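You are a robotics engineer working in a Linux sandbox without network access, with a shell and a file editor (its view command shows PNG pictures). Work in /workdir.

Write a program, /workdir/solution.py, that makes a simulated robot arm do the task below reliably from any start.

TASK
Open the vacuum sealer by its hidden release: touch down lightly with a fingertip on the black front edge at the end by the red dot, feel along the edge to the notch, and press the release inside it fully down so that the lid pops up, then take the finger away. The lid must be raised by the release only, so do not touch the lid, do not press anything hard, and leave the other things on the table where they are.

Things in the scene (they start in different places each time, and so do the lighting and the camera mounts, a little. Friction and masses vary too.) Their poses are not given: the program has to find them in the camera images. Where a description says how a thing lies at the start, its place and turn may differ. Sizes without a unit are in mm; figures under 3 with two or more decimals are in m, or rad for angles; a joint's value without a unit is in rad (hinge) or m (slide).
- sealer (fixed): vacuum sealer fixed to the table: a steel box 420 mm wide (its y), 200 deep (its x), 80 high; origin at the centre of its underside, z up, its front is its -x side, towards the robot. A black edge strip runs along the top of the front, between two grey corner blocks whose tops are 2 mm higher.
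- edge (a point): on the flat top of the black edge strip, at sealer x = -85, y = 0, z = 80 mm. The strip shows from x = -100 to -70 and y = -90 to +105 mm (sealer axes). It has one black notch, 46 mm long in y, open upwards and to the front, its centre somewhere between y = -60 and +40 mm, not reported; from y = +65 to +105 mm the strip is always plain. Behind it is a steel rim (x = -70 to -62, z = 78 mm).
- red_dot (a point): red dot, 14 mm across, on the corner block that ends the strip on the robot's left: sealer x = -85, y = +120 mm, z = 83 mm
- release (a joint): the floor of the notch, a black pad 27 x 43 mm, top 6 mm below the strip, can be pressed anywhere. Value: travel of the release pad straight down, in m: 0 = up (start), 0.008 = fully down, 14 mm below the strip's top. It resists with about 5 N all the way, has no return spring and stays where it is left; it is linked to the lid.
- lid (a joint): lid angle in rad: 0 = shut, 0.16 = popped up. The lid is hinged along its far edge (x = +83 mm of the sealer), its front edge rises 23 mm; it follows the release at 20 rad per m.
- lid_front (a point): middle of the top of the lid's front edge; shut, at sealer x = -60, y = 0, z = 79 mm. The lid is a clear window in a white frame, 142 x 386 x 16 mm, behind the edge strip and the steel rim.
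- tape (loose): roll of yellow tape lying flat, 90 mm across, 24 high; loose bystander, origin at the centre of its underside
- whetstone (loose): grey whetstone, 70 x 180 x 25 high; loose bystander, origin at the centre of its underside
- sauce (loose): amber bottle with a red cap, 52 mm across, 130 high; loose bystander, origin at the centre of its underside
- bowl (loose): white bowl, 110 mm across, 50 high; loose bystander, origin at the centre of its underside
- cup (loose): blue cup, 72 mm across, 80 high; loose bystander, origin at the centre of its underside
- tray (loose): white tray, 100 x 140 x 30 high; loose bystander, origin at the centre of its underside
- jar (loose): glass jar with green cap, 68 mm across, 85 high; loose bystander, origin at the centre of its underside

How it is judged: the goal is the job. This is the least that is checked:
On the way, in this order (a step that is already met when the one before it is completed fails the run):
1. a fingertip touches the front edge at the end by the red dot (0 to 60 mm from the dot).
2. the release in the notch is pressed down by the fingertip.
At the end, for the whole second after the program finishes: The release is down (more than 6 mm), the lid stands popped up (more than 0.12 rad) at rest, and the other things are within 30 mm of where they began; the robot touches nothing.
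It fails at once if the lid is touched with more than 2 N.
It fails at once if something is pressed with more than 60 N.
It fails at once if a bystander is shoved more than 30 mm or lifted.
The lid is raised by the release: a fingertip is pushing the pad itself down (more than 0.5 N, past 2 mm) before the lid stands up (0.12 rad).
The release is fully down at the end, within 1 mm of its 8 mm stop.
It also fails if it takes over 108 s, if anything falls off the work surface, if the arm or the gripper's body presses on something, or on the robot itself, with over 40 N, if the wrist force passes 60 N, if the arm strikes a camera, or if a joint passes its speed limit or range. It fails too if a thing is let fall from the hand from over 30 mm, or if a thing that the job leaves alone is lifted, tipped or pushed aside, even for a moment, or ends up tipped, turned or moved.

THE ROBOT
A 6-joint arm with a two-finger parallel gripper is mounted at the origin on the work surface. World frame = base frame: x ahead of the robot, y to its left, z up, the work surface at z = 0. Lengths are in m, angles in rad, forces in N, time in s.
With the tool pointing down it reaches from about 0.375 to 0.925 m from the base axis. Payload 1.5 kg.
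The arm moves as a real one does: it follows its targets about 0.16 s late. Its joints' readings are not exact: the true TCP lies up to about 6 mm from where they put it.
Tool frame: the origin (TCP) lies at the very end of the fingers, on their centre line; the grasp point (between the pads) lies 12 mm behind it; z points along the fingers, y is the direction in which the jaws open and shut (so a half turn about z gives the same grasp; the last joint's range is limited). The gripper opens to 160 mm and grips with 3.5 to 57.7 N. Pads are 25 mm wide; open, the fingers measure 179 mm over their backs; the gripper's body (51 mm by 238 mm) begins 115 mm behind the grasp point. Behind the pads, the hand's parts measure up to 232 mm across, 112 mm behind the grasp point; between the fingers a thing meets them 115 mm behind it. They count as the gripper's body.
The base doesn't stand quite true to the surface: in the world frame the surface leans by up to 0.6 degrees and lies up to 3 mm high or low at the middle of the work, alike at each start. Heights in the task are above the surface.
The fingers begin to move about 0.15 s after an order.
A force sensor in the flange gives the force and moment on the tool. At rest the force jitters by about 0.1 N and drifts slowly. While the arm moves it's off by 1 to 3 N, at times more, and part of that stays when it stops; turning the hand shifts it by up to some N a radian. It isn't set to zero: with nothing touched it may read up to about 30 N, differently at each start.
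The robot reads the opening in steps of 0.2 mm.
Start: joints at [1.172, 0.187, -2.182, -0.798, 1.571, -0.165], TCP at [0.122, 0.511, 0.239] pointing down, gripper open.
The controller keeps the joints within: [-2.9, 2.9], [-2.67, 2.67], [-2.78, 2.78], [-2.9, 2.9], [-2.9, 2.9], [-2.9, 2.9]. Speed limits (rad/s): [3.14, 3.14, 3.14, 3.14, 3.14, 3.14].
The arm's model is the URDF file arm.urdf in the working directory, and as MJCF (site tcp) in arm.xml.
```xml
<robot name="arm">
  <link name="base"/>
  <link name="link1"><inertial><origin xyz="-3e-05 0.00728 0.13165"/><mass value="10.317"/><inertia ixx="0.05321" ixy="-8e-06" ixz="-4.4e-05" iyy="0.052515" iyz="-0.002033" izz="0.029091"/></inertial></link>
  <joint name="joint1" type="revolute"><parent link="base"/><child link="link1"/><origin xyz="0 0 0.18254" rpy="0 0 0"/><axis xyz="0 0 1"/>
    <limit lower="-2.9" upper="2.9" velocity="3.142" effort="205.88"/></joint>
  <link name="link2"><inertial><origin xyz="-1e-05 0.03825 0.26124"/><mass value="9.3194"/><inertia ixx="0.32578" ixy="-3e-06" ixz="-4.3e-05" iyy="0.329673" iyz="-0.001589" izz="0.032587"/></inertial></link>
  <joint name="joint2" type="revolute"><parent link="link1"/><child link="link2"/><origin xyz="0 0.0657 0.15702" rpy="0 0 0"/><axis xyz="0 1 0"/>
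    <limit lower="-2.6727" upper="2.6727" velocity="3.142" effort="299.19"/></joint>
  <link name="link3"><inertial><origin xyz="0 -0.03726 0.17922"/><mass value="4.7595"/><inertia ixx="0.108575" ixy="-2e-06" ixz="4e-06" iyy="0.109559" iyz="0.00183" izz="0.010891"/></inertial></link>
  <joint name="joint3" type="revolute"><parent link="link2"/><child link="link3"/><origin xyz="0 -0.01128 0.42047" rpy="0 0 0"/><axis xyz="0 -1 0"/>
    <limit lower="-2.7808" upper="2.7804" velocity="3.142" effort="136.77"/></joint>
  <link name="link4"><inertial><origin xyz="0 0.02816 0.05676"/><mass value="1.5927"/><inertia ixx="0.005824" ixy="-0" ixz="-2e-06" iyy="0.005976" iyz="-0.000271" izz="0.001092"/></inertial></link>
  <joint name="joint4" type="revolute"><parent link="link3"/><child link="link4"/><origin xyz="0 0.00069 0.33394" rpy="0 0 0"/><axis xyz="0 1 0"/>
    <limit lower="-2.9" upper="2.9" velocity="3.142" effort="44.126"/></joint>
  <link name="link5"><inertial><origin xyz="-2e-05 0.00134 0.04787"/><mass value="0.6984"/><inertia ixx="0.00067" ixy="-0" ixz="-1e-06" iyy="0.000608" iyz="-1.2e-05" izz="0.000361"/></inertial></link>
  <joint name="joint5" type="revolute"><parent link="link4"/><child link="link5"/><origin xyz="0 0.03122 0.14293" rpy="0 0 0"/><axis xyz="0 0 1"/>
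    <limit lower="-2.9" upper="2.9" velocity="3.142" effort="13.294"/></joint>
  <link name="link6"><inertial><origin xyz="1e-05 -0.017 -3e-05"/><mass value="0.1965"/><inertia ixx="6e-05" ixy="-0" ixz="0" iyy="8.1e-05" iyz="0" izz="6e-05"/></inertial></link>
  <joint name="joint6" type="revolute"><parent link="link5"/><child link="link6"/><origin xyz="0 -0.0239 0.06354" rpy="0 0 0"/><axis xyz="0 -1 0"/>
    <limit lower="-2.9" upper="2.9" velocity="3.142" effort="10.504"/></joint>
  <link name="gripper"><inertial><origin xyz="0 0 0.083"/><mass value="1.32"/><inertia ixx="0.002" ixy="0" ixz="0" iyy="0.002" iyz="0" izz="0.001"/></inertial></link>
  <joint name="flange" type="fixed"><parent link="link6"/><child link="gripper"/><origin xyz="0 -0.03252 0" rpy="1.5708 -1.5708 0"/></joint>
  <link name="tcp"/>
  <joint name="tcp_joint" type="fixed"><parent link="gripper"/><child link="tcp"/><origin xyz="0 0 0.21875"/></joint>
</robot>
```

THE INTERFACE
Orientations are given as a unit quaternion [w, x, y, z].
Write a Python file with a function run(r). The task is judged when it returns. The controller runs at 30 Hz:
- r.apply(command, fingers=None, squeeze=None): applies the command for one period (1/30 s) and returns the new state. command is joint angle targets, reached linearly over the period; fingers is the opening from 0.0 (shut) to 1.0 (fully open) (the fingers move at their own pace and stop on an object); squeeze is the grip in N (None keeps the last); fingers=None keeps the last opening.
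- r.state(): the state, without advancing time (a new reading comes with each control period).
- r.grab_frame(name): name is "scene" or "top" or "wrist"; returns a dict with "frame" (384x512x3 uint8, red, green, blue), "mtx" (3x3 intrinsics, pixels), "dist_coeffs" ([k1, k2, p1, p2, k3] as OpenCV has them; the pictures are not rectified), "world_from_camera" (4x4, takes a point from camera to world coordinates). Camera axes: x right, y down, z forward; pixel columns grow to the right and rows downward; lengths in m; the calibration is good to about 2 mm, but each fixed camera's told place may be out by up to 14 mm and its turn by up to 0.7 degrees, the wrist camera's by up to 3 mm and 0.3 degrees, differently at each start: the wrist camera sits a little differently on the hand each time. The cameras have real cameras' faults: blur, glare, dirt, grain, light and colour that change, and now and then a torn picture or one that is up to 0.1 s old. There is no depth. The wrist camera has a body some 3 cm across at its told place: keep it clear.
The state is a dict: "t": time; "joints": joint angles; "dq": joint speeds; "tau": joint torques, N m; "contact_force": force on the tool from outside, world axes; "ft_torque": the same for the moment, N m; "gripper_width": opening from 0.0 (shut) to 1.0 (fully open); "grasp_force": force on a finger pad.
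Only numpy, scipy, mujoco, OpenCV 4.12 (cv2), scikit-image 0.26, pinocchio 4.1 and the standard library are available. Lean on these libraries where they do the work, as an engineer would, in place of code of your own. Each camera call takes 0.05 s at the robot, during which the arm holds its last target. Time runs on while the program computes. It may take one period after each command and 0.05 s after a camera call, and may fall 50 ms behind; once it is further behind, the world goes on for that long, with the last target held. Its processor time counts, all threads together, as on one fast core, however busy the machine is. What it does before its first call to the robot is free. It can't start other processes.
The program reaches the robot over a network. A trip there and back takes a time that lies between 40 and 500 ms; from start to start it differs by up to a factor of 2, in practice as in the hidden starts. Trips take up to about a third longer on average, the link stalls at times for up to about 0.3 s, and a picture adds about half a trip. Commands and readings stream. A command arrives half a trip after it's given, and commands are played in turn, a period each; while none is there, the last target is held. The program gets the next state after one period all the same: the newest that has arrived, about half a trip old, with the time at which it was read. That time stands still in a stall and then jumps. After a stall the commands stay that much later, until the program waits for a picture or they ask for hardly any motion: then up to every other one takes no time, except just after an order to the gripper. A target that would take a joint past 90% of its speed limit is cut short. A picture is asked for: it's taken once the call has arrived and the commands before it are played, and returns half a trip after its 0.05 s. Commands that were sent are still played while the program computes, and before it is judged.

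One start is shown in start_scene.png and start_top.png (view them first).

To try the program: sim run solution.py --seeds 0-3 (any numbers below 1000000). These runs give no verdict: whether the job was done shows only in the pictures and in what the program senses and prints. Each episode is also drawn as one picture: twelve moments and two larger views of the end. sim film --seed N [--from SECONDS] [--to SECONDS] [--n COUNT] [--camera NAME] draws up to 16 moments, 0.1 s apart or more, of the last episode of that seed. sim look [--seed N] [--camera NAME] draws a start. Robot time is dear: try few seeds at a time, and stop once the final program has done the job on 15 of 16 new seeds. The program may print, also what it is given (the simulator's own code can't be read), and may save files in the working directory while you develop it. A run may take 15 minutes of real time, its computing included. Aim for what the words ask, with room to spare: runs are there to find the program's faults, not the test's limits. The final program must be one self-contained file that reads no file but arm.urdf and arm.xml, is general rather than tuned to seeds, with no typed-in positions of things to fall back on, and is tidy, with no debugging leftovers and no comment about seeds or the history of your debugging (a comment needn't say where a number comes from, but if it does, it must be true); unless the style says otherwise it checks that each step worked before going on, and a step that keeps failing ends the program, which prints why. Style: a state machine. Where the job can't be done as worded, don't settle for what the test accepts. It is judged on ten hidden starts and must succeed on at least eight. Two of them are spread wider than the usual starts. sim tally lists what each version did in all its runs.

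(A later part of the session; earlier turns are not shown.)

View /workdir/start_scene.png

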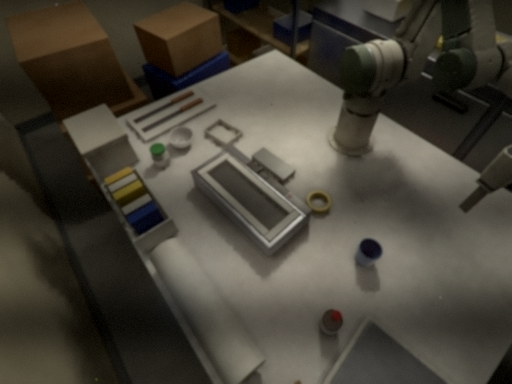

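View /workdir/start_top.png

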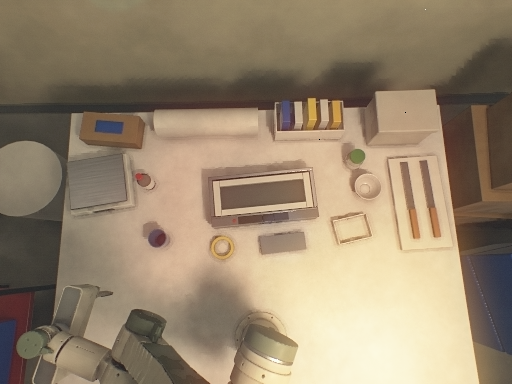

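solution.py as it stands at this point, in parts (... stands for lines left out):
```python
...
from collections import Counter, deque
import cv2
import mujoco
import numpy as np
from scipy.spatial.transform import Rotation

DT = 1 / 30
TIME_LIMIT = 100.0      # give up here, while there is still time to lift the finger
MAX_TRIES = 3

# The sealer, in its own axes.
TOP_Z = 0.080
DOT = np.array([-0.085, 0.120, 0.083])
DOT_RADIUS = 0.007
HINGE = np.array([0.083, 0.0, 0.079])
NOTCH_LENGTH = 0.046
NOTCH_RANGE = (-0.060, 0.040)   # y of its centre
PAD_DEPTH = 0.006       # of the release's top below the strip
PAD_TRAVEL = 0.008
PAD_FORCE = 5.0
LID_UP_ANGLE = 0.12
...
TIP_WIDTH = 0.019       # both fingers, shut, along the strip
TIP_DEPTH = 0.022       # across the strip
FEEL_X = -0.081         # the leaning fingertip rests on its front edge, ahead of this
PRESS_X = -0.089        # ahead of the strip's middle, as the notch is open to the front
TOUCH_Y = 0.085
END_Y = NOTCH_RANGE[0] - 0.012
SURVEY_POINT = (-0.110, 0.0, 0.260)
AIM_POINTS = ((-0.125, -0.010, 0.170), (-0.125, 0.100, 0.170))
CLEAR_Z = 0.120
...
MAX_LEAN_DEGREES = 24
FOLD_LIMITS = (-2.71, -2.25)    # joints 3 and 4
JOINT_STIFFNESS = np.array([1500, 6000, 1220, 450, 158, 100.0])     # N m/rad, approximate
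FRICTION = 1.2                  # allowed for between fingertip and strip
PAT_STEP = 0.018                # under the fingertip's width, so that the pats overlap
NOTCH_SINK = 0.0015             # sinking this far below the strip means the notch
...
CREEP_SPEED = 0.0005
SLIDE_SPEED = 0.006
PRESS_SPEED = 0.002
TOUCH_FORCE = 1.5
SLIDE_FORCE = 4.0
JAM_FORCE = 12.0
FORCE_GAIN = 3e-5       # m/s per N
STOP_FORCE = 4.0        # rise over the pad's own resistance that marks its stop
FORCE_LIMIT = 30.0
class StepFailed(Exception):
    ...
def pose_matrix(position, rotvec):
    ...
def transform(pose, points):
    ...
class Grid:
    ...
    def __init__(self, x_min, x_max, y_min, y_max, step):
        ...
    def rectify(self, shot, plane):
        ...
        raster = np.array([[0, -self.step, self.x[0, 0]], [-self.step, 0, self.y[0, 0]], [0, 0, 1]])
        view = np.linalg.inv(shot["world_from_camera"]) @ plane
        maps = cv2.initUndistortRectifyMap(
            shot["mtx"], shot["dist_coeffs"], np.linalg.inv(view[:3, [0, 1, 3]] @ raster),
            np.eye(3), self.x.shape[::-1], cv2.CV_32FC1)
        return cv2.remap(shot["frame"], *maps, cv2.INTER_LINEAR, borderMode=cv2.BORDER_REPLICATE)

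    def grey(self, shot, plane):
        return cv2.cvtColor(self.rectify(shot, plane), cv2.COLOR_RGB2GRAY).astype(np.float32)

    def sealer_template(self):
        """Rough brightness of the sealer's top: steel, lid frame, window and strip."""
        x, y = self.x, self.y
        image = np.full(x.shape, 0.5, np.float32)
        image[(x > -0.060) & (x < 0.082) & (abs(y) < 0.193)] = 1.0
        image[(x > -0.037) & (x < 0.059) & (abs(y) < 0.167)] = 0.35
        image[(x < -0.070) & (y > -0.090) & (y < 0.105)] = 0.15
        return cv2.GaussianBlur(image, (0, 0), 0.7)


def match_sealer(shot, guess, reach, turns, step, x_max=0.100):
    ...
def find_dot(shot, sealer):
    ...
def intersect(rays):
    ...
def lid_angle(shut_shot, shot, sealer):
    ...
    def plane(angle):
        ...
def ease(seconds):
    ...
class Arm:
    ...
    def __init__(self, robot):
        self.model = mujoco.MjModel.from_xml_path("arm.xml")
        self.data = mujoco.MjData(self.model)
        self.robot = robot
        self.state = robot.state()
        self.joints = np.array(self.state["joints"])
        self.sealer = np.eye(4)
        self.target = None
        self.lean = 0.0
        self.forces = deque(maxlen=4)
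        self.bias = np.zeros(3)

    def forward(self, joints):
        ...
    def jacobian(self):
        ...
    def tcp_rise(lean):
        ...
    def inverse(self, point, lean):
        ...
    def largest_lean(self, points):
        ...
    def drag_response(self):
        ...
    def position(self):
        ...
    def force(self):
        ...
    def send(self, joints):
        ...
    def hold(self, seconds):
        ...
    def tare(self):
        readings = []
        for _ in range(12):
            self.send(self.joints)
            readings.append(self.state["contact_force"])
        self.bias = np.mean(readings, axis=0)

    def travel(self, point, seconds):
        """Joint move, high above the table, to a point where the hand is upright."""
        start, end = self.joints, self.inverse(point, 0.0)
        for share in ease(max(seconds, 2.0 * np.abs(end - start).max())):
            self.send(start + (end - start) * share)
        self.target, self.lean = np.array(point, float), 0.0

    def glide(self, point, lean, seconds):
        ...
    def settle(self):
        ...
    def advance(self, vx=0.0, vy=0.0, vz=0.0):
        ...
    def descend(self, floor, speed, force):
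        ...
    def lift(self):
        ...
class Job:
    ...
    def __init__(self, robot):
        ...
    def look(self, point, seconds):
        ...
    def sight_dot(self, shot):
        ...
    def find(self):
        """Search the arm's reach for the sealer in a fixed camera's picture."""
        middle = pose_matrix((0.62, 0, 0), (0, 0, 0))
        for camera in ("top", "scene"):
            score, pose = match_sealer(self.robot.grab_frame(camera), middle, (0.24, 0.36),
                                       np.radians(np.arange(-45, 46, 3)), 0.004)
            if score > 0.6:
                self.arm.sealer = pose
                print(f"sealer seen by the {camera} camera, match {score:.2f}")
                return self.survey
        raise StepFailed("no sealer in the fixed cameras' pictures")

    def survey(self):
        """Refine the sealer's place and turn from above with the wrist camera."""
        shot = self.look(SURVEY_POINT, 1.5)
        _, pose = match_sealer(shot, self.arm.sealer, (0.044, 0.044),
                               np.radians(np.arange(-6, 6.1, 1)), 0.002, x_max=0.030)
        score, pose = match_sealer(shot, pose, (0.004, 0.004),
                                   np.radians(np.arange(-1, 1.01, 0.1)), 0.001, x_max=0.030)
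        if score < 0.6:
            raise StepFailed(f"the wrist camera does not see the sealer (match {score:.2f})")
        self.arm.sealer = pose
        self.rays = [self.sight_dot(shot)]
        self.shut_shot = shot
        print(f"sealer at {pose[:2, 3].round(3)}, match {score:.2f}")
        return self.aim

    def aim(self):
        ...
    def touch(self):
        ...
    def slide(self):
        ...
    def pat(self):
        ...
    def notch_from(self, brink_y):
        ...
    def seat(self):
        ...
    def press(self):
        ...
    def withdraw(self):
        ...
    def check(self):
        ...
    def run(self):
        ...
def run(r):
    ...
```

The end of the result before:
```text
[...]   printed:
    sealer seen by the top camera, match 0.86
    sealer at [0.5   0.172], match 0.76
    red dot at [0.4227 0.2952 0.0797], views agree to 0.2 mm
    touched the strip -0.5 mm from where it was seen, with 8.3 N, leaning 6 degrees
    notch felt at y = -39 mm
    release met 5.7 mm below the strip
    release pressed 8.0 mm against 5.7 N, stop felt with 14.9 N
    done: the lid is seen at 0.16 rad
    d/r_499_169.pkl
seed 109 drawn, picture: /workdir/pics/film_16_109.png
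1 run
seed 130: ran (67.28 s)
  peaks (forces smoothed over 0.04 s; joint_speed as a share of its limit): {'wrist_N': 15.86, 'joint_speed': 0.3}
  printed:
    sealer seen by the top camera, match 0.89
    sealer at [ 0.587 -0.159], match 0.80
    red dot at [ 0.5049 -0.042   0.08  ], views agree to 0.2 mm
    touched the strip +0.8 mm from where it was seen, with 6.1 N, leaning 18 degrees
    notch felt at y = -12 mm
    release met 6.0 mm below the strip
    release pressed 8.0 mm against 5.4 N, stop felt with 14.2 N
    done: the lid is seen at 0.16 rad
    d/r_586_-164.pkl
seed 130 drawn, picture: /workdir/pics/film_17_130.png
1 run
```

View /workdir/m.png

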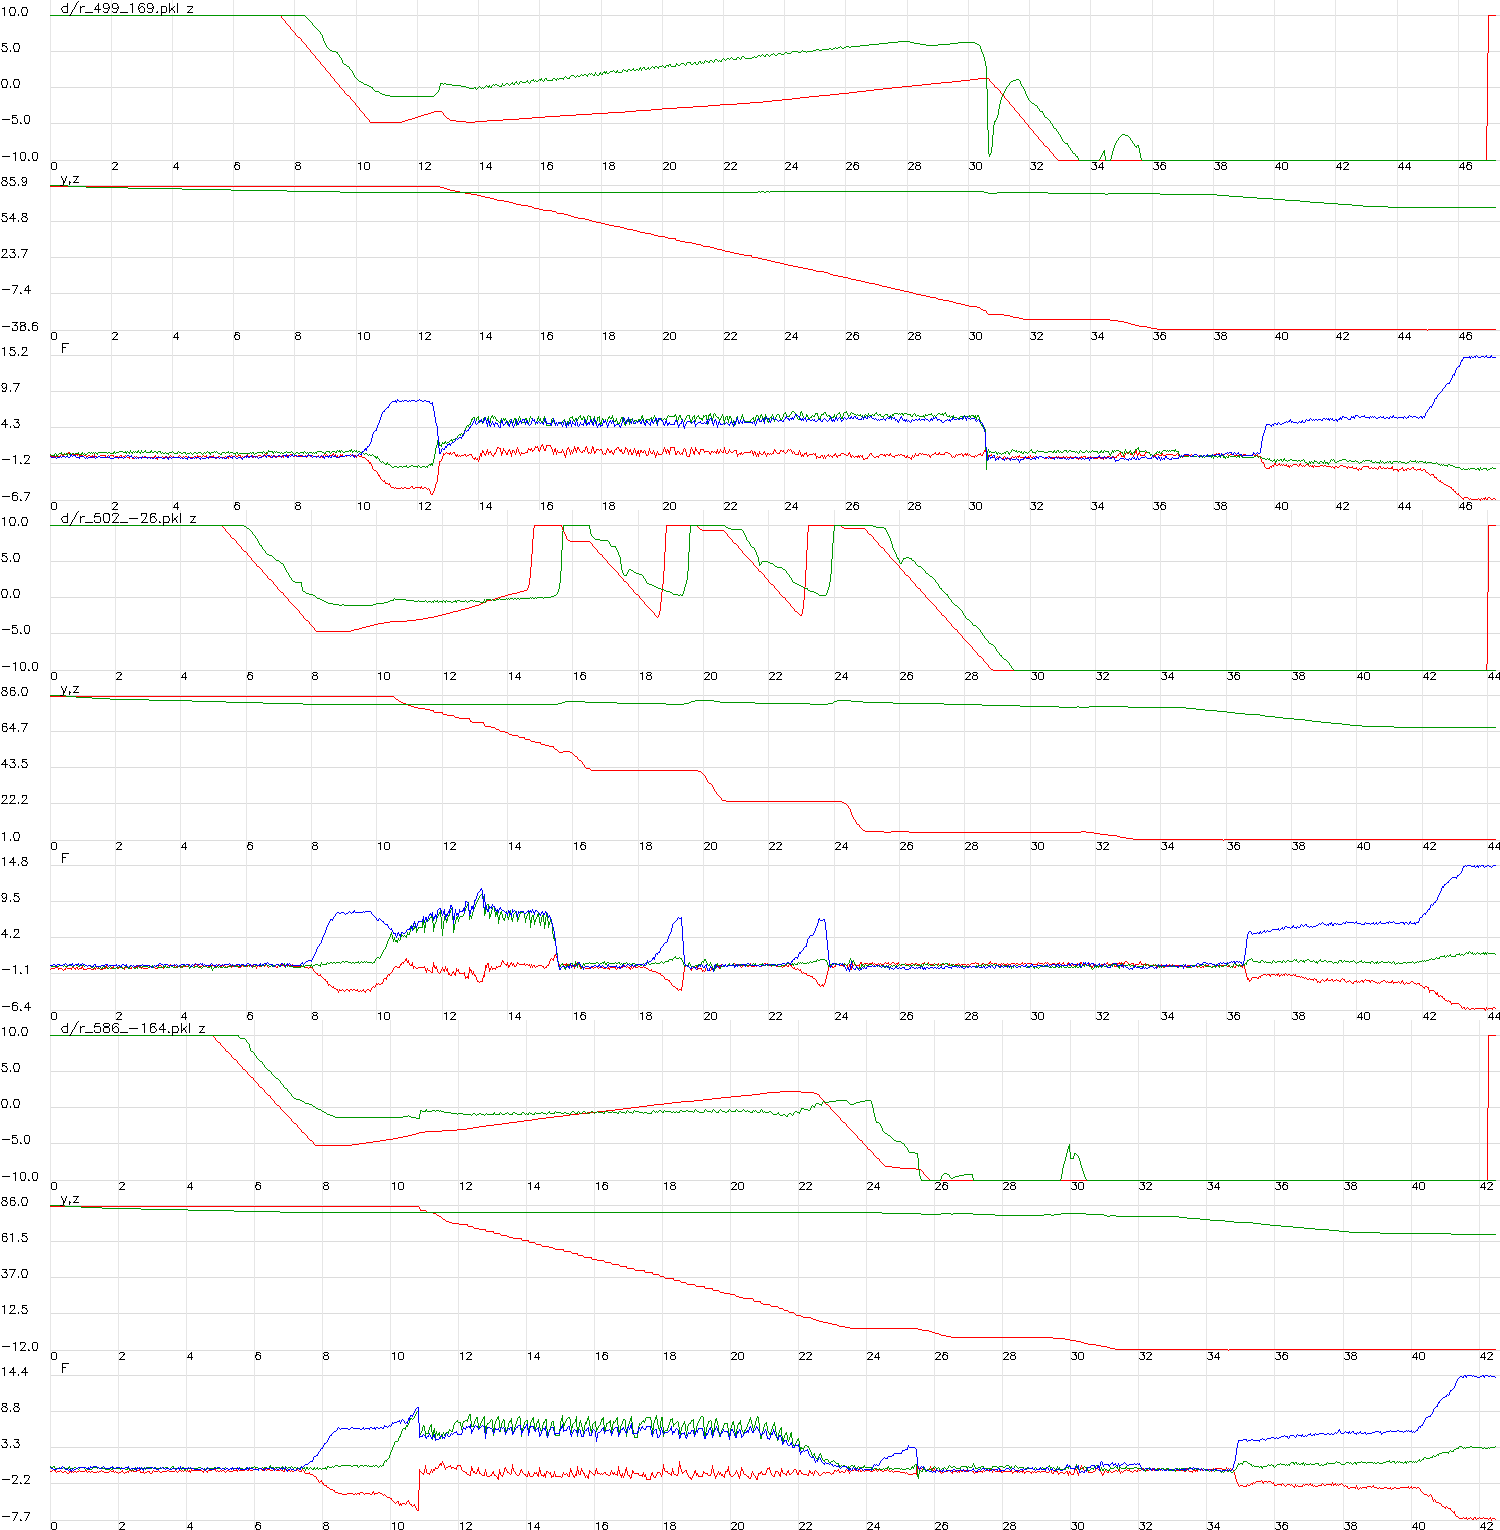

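```bash
cd /workdir; python3 - <<'E'
s=open('solution.py').read()
def rep(a,b):
    global s
    assert s.count(a)==1,a
    s=s.replace(a,b)
def block(a,b,new):
    global s
    i=s.index(a);j=s.index(b,i);s=s[:i]+new+s[j:]
block("    def travel(","    def glide",'''    def swing(self, joints, seconds):
        """Joint move, high above the table."""
        start = self.joints
        for share in ease(max(seconds, 2.0 * np.abs(joints - start).max())):
            self.send(start + (joints - start) * share)

    def travel(self, point, seconds):
        """Swing to a point where the hand is upright."""
        self.swing(self.inverse(point, 0.0), seconds)
        self.target, self.lean = np.array(point, float), 0.0

    def stand_aside(self):
        """Go back to the start pose, where the arm hides nothing from the fixed cameras."""
        if self.target is not None:
            self.swing(self.home, 1.5)
            self.target = None

''')
rep('self.joints = np.array(self.state["joints"])','self.home = self.joints = np.array(self.state["joints"])')
rep("        middle = pose_matrix((0.62, 0, 0), (0, 0, 0))\n","        self.arm.stand_aside()\n        middle = pose_matrix((np.mean(REACH), 0, 0), (0, 0, 0))\n")
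rep("middle, (0.24, 0.36),","middle, (np.ptp(REACH) / 2, 0.36),")
rep("MAX_TRIES = 3\n","MAX_TRIES = 3\nREACH = (0.374, 0.926)  # of the arm, tool pointing down\nMIN_MATCH = 0.6\n")
rep("if score > 0.6:","if score > MIN_MATCH:")
rep("if score < 0.6:","if score < MIN_MATCH:")
open('solution.py','w').write(s)
E
cat > a6.py <<'E'
from solution import *
import pickle,glob
o=[]
for n in sorted(glob.glob('d/r_*')):
    L,F=pickle.load(open(n,'rb'));S=F[-1][2];g=Grid(-.115,-.045,-.11,.14,.0003)
    im=g.rectify(F[2][1],S@pose_matrix((0,0,.08),(0,0,0))).copy();p=L[L[:,6].argmin(),4:6]
    px=lambda x,y:(int((.14-y)/.0003),int((-.045-x)/.0003))
    cv2.rectangle(im,px(p[0]+.011,p[1]+.0095),px(p[0]-.011,p[1]-.0095),(0,255,0));o.append(im)
cv2.imwrite('m.png',np.vstack(o)[...,::-1])
f=pickle.load(open('d/p0.pkl','rb'))['top'];sc=[]
for n in sorted(glob.glob('looks/*')):
    f['frame']=cv2.imread(n)[...,::-1].copy()
    s,p=match_sealer(f,pose_matrix((np.mean(REACH), 0, 0), (0, 0, 0)),(np.ptp(REACH)/2,.36),np.radians(np.arange(-45, 46, 3)),.004);sc.append((s,*p[:2,3]))
print(np.min(sc,0),np.max(sc,0))
E
python3 a6.py; sed -n '1,62p;/^class Job/,$p' solution.py
```

View /workdir/m.png

```text
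[ 0.71056777  0.47216475 -0.13940643] [0.9198361  0.63596316 0.19971658]
"""Open the vacuum sealer by the release hidden in its front edge.

State machine: FIND -> SURVEY -> AIM -> TOUCH -> SLIDE [-> PAT] -> SEAT -> PRESS -> WITHDRAW -> CHECK.
The cameras locate the sealer and its red dot; the notch is found by touch, with the shut
fingers sliding along the edge strip, or patting along it where sliding would wedge them.
Lengths are in m, forces in N, angles in rad.
"""
from collections import Counter, deque

import cv2
import mujoco
import numpy as np
from scipy.spatial.transform import Rotation

DT = 1 / 30
TIME_LIMIT = 100.0      # give up here, while there is still time to lift the finger
MAX_TRIES = 3
REACH = (0.374, 0.926)  # of the arm, tool pointing down
MIN_MATCH = 0.6

# The sealer, in its own axes.
TOP_Z = 0.080
DOT = np.array([-0.085, 0.120, 0.083])
DOT_RADIUS = 0.007
HINGE = np.array([0.083, 0.0, 0.079])
NOTCH_LENGTH = 0.046
NOTCH_RANGE = (-0.060, 0.040)   # y of its centre
PAD_DEPTH = 0.006       # of the release's top below the strip
PAD_TRAVEL = 0.008
PAD_FORCE = 5.0
LID_UP_ANGLE = 0.12

# The fingertip's path, in the sealer's axes.
TIP_WIDTH = 0.019       # both fingers, shut, along the strip
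TIP_DEPTH = 0.022       # across the strip
FEEL_X = -0.081         # the leaning fingertip rests on its front edge, ahead of this
PRESS_X = -0.089        # ahead of the strip's middle, as the notch is open to the front
TOUCH_Y = 0.085
END_Y = NOTCH_RANGE[0] - 0.012
SURVEY_POINT = (-0.110, 0.0, 0.260)
AIM_POINTS = ((-0.125, -0.010, 0.170), (-0.125, 0.100, 0.170))
CLEAR_Z = 0.120

# Dragged upright, the fingertip wedges itself on the strip; leaning the hand towards the
# base softens the contact and lets it slide. The lean folds the arm, which limits it.
MAX_LEAN_DEGREES = 24
FOLD_LIMITS = (-2.71, -2.25)    # joints 3 and 4
JOINT_STIFFNESS = np.array([1500, 6000, 1220, 450, 158, 100.0])     # N m/rad, approximate
FRICTION = 1.2                  # allowed for between fingertip and strip
PAT_STEP = 0.018                # under the fingertip's width, so that the pats overlap
NOTCH_SINK = 0.0015             # sinking this far below the strip means the notch

# Contact is stiff and the readings come late, so every contact is made at a creep.
CREEP_SPEED = 0.0005
SLIDE_SPEED = 0.006
PRESS_SPEED = 0.002
TOUCH_FORCE = 1.5
SLIDE_FORCE = 4.0
JAM_FORCE = 12.0
FORCE_GAIN = 3e-5       # m/s per N
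STOP_FORCE = 4.0        # rise over the pad's own resistance that marks its stop
FORCE_LIMIT = 30.0
class Job:
    """Each state is a method that checks its own result and returns the next state."""

    def __init__(self, robot):
        self.robot = robot
        self.arm = Arm(robot)
        self.rays = []          # lines of sight to the red dot
        self.shut_shot = None   # picture of the shut lid
        self.strip_z = None     # height of the strip as last felt
        self.strip_y = None     # where it was last felt
        self.notch_y = None
        self.pad_z = None       # height of the release before it was pressed

    def look(self, point, seconds):
        self.arm.travel(point, seconds)
        self.arm.settle()
        self.arm.hold(0.1)
        return self.robot.grab_frame("wrist")

    def sight_dot(self, shot):
        return shot["world_from_camera"][:3, 3], find_dot(shot, self.arm.sealer)

    def find(self):
        """Search the arm's reach for the sealer in a fixed camera's picture."""
        self.arm.stand_aside()
        middle = pose_matrix((np.mean(REACH), 0, 0), (0, 0, 0))
        for camera in ("top", "scene"):
            score, pose = match_sealer(self.robot.grab_frame(camera), middle, (np.ptp(REACH) / 2, 0.36),
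                                       np.radians(np.arange(-45, 46, 3)), 0.004)
            if score > MIN_MATCH:
                self.arm.sealer = pose
                print(f"sealer seen by the {camera} camera, match {score:.2f}")
                return self.survey
        raise StepFailed("no sealer in the fixed cameras' pictures")

    def survey(self):
        """Refine the sealer's place and turn from above with the wrist camera."""
        shot = self.look(SURVEY_POINT, 1.5)
        _, pose = match_sealer(shot, self.arm.sealer, (0.044, 0.044),
                               np.radians(np.arange(-6, 6.1, 1)), 0.002, x_max=0.030)
        score, pose = match_sealer(shot, pose, (0.004, 0.004),
                                   np.radians(np.arange(-1, 1.01, 0.1)), 0.001, x_max=0.030)
        if score < MIN_MATCH:
            raise StepFailed(f"the wrist camera does not see the sealer (match {score:.2f})")
        self.arm.sealer = pose
        self.rays = [self.sight_dot(shot)]
        self.shut_shot = shot
        print(f"sealer at {pose[:2, 3].round(3)}, match {score:.2f}")
        return self.aim

    def aim(self):
        """Triangulate the red dot and anchor the sealer's axes on it."""
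        rays = self.rays + [self.sight_dot(self.look(point, 1.2)) for point in AIM_POINTS]
        dot, miss = intersect(rays)
        if miss > 0.002 or abs(dot[2] - DOT[2]) > 0.018:
            raise StepFailed("the views of the red dot disagree")
        self.arm.sealer[:3, 3] += dot - transform(self.arm.sealer, DOT)
        print(f"red dot at {dot.round(4)}, views agree to {miss * 1000:.1f} mm")
        return self.touch

    def touch(self):
        """Touch down lightly on the plain end of the strip, by the red dot."""
        arm = self.arm
        if arm.state["gripper_width"] > 0.03:
            raise StepFailed("the fingers did not shut")
        lean = arm.largest_lean([(FEEL_X, y, TOP_Z) for y in np.linspace(TOUCH_Y, END_Y, 4)])
        arm.glide((FEEL_X, TOUCH_Y, CLEAR_Z), lean, 1.8)
        arm.glide((FEEL_X, TOUCH_Y, TOP_Z + 0.010), lean, 1.0)
        arm.settle()
        arm.tare()
        if not (arm.descend(TOP_Z + 0.004, 0.0015, TOUCH_FORCE)
                or arm.descend(TOP_Z - 0.008, CREEP_SPEED, TOUCH_FORCE)):
            raise StepFailed("the fingertip did not meet the strip")
        _, self.strip_y, self.strip_z = arm.position
        arm.hold(1.0)
        if arm.force[2] < TOUCH_FORCE:
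            raise StepFailed("the touch on the strip did not last")
        print(f"touched the strip {(self.strip_z - TOP_Z) * 1000:+.1f} mm from where it was seen, "
              f"with {arm.force[2]:.1f} N, leaning {np.degrees(lean):.0f} degrees")
        return self.slide

    def slide(self):
        """Slide along the strip under light force; where support ends, stop and sound for the notch."""
        arm = self.arm
        speed = 0.0
        heights = deque([self.strip_z], maxlen=45)
        while max(arm.position[2], arm.target[2]) > self.strip_z - NOTCH_SINK:
            if arm.target[1] < END_Y:
                raise StepFailed("no notch was felt along the strip")
            load, drag = arm.force[2], arm.drag_response()
            if load > TOUCH_FORCE:
                _, self.strip_y, height = arm.position
                heights.append(height)
                self.strip_z = np.median(heights)
                would_wedge = np.hypot(*drag[:2]) < FRICTION * drag[2]
                if would_wedge or (load > JAM_FORCE and arm.force[1] > SLIDE_FORCE):
                    print(f"sliding would wedge the fingertip: patting on from y = {self.strip_y * 1000:.0f} mm")
                    return self.pat
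                wanted, vz = SLIDE_SPEED, FORCE_GAIN * (load - SLIDE_FORCE)
            else:
                wanted, vz = 0.0, -CREEP_SPEED
            speed += np.clip(wanted - speed, -0.015 * DT, 0.015 * DT)
            # Where dragging adds load, setting off a little towards the front helps the tip break free.
            veer = 0.25 if drag[2] > 0 and arm.target[1] > TOUCH_Y - 0.003 else 0.0
            arm.advance(-veer * speed, -speed, vz)
        return self.notch_from(self.strip_y)

    def pat(self):
        """Go on along the strip in light, overlapping touches until one finds no support."""
        arm = self.arm
        while self.strip_y > END_Y + PAT_STEP / 2:
            y = self.strip_y - PAT_STEP
            arm.glide((*arm.target[:2], self.strip_z + 0.002), arm.lean, 0.5)
            arm.glide((FEEL_X, y, self.strip_z + 0.0008), arm.lean, 0.9)
            arm.settle()
            if not arm.descend(self.strip_z - NOTCH_SINK - 0.0005, CREEP_SPEED, TOUCH_FORCE):
                return self.notch_from(y + PAT_STEP / 2)
            self.strip_y, self.strip_z = y, arm.position[2]
        raise StepFailed("no notch was felt along the strip")

    def notch_from(self, brink_y):
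        """Place the notch by where the fingertip lost the strip, and go on to seat it there."""
        self.notch_y = brink_y - (NOTCH_LENGTH - TIP_WIDTH) / 2
        if not NOTCH_RANGE[0] - 0.016 < self.notch_y < NOTCH_RANGE[1] + 0.016:
            raise StepFailed("the fingertip sank where the notch cannot be")
        print(f"notch felt at y = {self.notch_y * 1000:.0f} mm")
        return self.seat

    def seat(self):
        """Stand the finger upright in the middle of the notch and lower it onto the release."""
        arm = self.arm
        arm.glide((PRESS_X, self.notch_y, self.strip_z - 0.002), 0.0, 2.5)
        arm.settle()
        arm.tare()
        if not arm.descend(self.strip_z - PAD_DEPTH - 0.004, PRESS_SPEED, TOUCH_FORCE):
            raise StepFailed("no release was felt in the notch")
        self.pad_z = arm.position[2]
        print(f"release met {(self.strip_z - self.pad_z) * 1000:.1f} mm below the strip")
        if self.strip_z - self.pad_z < PAD_DEPTH - 0.0025:
            raise StepFailed("the fingertip met something above the release")
        return self.press

    def press(self):
        """Push the release down until its stop is felt."""
        arm = self.arm
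        stop_z = self.pad_z - PAD_TRAVEL
        if arm.target[2] > self.strip_z:
            arm.glide((PRESS_X, self.notch_y, self.pad_z + 0.002), 0.0, 2.0)
        if arm.descend(stop_z + 0.001, PRESS_SPEED, 3 * PAD_FORCE):
            raise StepFailed("the fingertip is blocked above the release's stop")
        resistance = arm.force[2]
        if not arm.descend(stop_z - 0.003, CREEP_SPEED, max(resistance, PAD_FORCE) + STOP_FORCE):
            raise StepFailed("the release's stop was not felt")
        arm.hold(1.0)
        travel = self.pad_z - arm.position[2]
        print(f"release pressed {travel * 1000:.1f} mm against {resistance:.1f} N, stop felt with {arm.force[2]:.1f} N")
        if travel < PAD_TRAVEL - 0.001:
            raise StepFailed("the release stopped short")
        return self.withdraw

    def withdraw(self):
        self.arm.lift()
        return self.check

    def check(self):
        """See that the lid stands up."""
        angle = lid_angle(self.shut_shot, self.look(SURVEY_POINT, 1.5), self.arm.sealer)
        if angle < LID_UP_ANGLE:
            raise StepFailed(f"the lid is seen at only {angle:.2f} rad")
        print(f"done: the lid is seen at {angle:.2f} rad")
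        return None

    def run(self):
        retry_from = {self.survey: self.find, self.aim: self.survey, self.touch: self.survey,
                      self.slide: self.touch, self.pat: self.touch, self.seat: self.touch}
        failures = Counter()
        state = self.find
        while state is not None:
            try:
                state = state()
            except StepFailed as reason:
                name = state.__name__.upper()
                failures[name] += 1
                print(f"{name} failed: {reason}")
                self.arm.lift()
                if failures[name] >= MAX_TRIES or self.arm.state["t"] > TIME_LIMIT:
                    print(f"giving up in {name}: {reason}")
                    return
                state = retry_from.get(state, state)


def run(r):
    Job(r).run()
```

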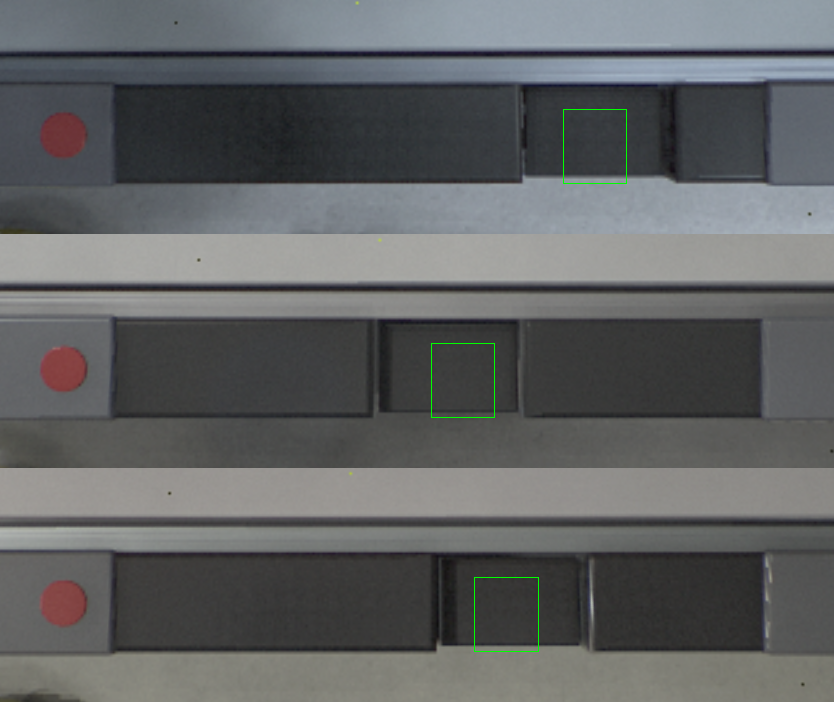

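```bash
cd /workdir; sed -i 's/(0.374, 0.926)/(0.375, 0.925)/; s/so every contact is made at a creep/so hard surfaces are met at a creep/; s/-0.010, 0.170), (-0.125, 0.100, 0.170)/-0.010, 0.185), (-0.125, 0.100, 0.185)/' solution.py; sim run solution.py --seeds 1000-1003
```

```text
seed 1000: ran (75.14 s)
  peaks (forces smoothed over 0.04 s; joint_speed as a share of its limit): {'wrist_N': 16.34, 'joint_speed': 0.3}
  printed:
    sealer seen by the top camera, match 0.75
    sealer at [0.58  0.092], match 0.88
    red dot at [0.509  0.2225 0.0808], views agree to 0.4 mm
    touched the strip -1.3 mm from where it was seen, with 6.6 N, leaning 16 degrees
    notch felt at y = -42 mm
    release met 6.0 mm below the strip
    release pressed 8.0 mm against 5.8 N, stop felt with 15.0 N
    done: the lid is seen at 0.15 rad
seed 1001: ran (84.18 s)
  peaks (forces smoothed over 0.04 s; joint_speed as a share of its limit): {'wrist_N': 15.93, 'joint_speed': 0.3}
  printed:
    sealer seen by the top camera, match 0.75
    sealer at [ 0.514 -0.182], match 0.67
    red dot at [ 0.4124 -0.0786  0.0798], views agree to 0.2 mm
    touched the strip +1.3 mm from where it was seen, with 7.0 N, leaning 8 degrees
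    sliding would wedge the fingertip: patting on from y = 85 mm
    notch felt at y = -45 mm
    release met 5.9 mm below the strip
    release pressed 8.1 mm against 6.2 N, stop felt with 14.9 N
    done: the lid is seen at 0.16 rad
seed 1002: ran (76.91 s)
  peaks (forces smoothed over 0.04 s; joint_speed as a share of its limit): {'wrist_N': 16.94, 'joint_speed': 0.3}
  printed:
    sealer seen by the top camera, match 0.83
    sealer at [ 0.499 -0.071], match 0.89
    red dot at [0.4185 0.0525 0.0842], views agree to 0.1 mm
    touched the strip -3.5 mm from where it was seen, with 8.4 N, leaning 4 degrees
    sliding would wedge the fingertip: patting on from y = 42 mm
    notch felt at y = 2 mm
    release met 6.0 mm below the strip
    release pressed 8.0 mm against 5.4 N, stop felt with 14.4 N
    done: the lid is seen at 0.16 rad
seed 1003: ran (62.63 s)
  peaks (forces smoothed over 0.04 s; joint_speed as a share of its limit): {'wrist_N': 15.09, 'joint_speed': 0.35}
  printed:
    sealer seen by the top camera, match 0.88
    sealer at [ 0.619 -0.002], match 0.81
    red dot at [0.5259 0.1053 0.0803], views agree to 0.3 mm
    touched the strip -0.1 mm from where it was seen, with 5.8 N, leaning 20 degrees
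    notch felt at y = 10 mm
    release met 6.3 mm below the strip
    release pressed 8.1 mm against 5.6 N, stop felt with 13.6 N
    done: the lid is seen at 0.16 rad
seed 1000 drawn, picture: /workdir/pics/film_21_1000.png
seed 1001 drawn, picture: /workdir/pics/film_21_1001.png
seed 1002 drawn, picture: /workdir/pics/film_21_1002.png
seed 1003 drawn, picture: /workdir/pics/film_21_1003.png
4 run
```

View /workdir/pics/film_21_1001.png

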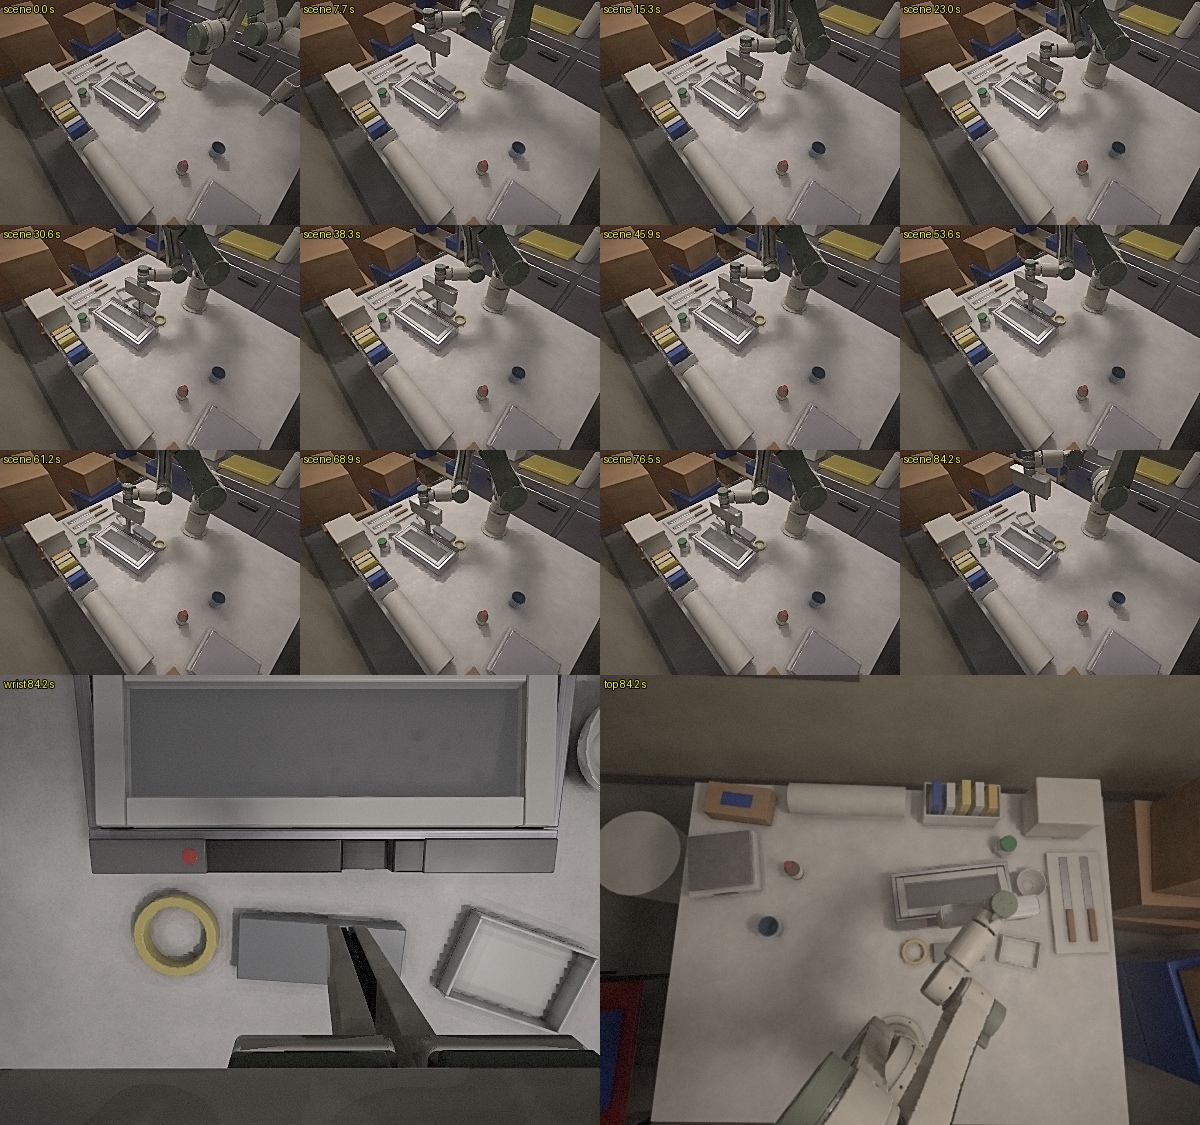

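```bash
cd /workdir; cat > a7.py <<'E'
from solution import *
import solution as S_
import pickle,glob
rng=np.random.default_rng(0)
def fine(shot,g):
    _,p=match_sealer(shot,g,(.044,.044),np.radians(np.arange(-6,6.1,1)),.002,.03)
    return match_sealer(shot,p,(.004,.004),np.radians(np.arange(-1,1.01,.1)),.001,.03)
for n in sorted(glob.glob('d/r_*')):
    L,F=pickle.load(open(n,'rb'));_,f,g=F[1];s0,p0=fine(f,g);d0=find_dot(f,p0);v,u=np.mgrid[:384,:512];o=[]
    for k in range(14):
        c=rng.uniform([80,40],[450,200]);w=rng.uniform(60,160);f2=dict(f)
        f2['frame']=np.clip(f['frame']+rng.uniform(60,130)*np.exp(-((u-c[0])**2+(v-c[1])**2)/2/w**2)[...,None],0,255).astype(np.uint8)
        s,p=fine(f2,g)
        try:e=np.linalg.norm(find_dot(f2,p)-d0)*1e3
        except StepFailed:e=99
        o.append((s,np.degrees(p[1,0]-p0[1,0]),np.linalg.norm(p[:2,3]-p0[:2,3])*1e3,e))
    o=np.array(o);print(n,s0,'min score',o[:,0].min(),'max yaw,pos,dot err',np.abs(o[:,1:]).max(0),'wrong place:',fine(f,g@pose_matrix((-.15,0,0),(0,0,0)))[0])
E
python3 a7.py
```

```text
d/r_499_169.pkl 0.7606756091117859 min score 0.38963454961776733 max yaw,pos,dot err [ 0.19953675 52.99651556 99.        ] wrong place: 0.27878308296203613
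d/r_502_-26.pkl 0.8363233208656311 min score 0.4582768976688385 max yaw,pos,dot err [ 0.09962703 13.00000164  0.07547227] wrong place: 0.29555580019950867
d/r_586_-164.pkl 0.798769474029541 min score 0.40581464767456055 max yaw,pos,dot err [0.09995335 8.         0.0166754 ] wrong place: 0.33084815740585327
```

```bash
cd /workdir; cp solution.py v1.py; python3 - <<'E'
s=open('solution.py').read()
def rep(a,b):
    global s
    assert s.count(a)==1,a
    s=s.replace(a,b)
rep('''    def grey(self, shot, plane):
        return cv2.cvtColor(self.rectify(shot, plane), cv2.COLOR_RGB2GRAY).astype(np.float32)
''','''    def without_glare(self, image):
        """The image less its local mean."""
        size = 2 * round(0.020 / self.step) + 1
        return image - cv2.blur(image, (size, size))

    def grey(self, shot, plane):
        return self.without_glare(cv2.cvtColor(self.rectify(shot, plane), cv2.COLOR_RGB2GRAY).astype(np.float32))
''')
rep("return cv2.GaussianBlur(image, (0, 0), 0.7)","return self.without_glare(cv2.GaussianBlur(image, (0, 0), 0.7))")
open('solution.py','w').write(s)
E
python3 a7.py; cat > a8.py <<'E'
import solution as N, v1 as O, numpy as np, pickle,glob,cv2
f=pickle.load(open('d/p0.pkl','rb'))['top'];sc=[]
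T=np.radians(np.arange(-45, 46, 3));M=N.pose_matrix((.65,0,0),(0,0,0))
for n in sorted(glob.glob('looks/*')):
    f['frame']=cv2.imread(n)[...,::-1].copy()
    s,p=N.match_sealer(f,M,(.275,.36),T,.004);s2,p2=O.match_sealer(f,M,(.275,.36),T,.004)
    uv=cv2.projectPoints(N.transform(np.linalg.inv(f['world_from_camera'])@p,[(.11,.22,.08),(.11,-.22,.08),(-.11,-.22,.08),(-.11,.22,.08)]),np.zeros(3),np.zeros(3),f['mtx'],f['dist_coeffs'])[0]
    cv2.fillPoly(f['frame'],[uv.astype(np.int32)],tuple(int(v) for v in np.median(f['frame'][150:280,150:350],axis=(0,1))))
    sc.append((s,np.linalg.norm(p[:2,3]-p2[:2,3]),abs(p[1,0]-p2[1,0]),N.match_sealer(f,M,(.275,.36),T,.004)[0]))
print(np.min(sc,0),np.max(sc,0))
for n in glob.glob('d/p1_*'):print('scene',N.match_sealer(pickle.load(open(n,'rb'))['scene'],M,(.275,.36),T,.004)[0])
for n in sorted(glob.glob('d/r_*')):
    L,F=pickle.load(open(n,'rb'));print('lid',N.lid_angle(F[1][1],F[-1][1],F[-1][2]),'still shut',N.lid_angle(F[1][1],F[2][1],F[-1][2]))
E
python3 a8.py
```

```text
d/r_499_169.pkl 0.6500885486602783 min score 0.6352874636650085 max yaw,pos,dot err [0.         0.         0.00296178] wrong place: 0.19758662581443787
d/r_502_-26.pkl 0.6937119960784912 min score 0.6682779788970947 max yaw,pos,dot err [0.         0.         0.08624416] wrong place: 0.14883004128932953
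d/r_586_-164.pkl 0.6608845591545105 min score 0.6432305574417114 max yaw,pos,dot err [0.        1.        0.0072936] wrong place: 0.14116206765174866
[0.57024693 0.         0.         0.3420625 ] [0.86556727 0.004      0.         0.51339638]
scene 0.7902864813804626
scene 0.7874535918235779
lid 0.16 still shut 0.0
lid 0.16 still shut 0.0
lid 0.16 still shut 0.0
```

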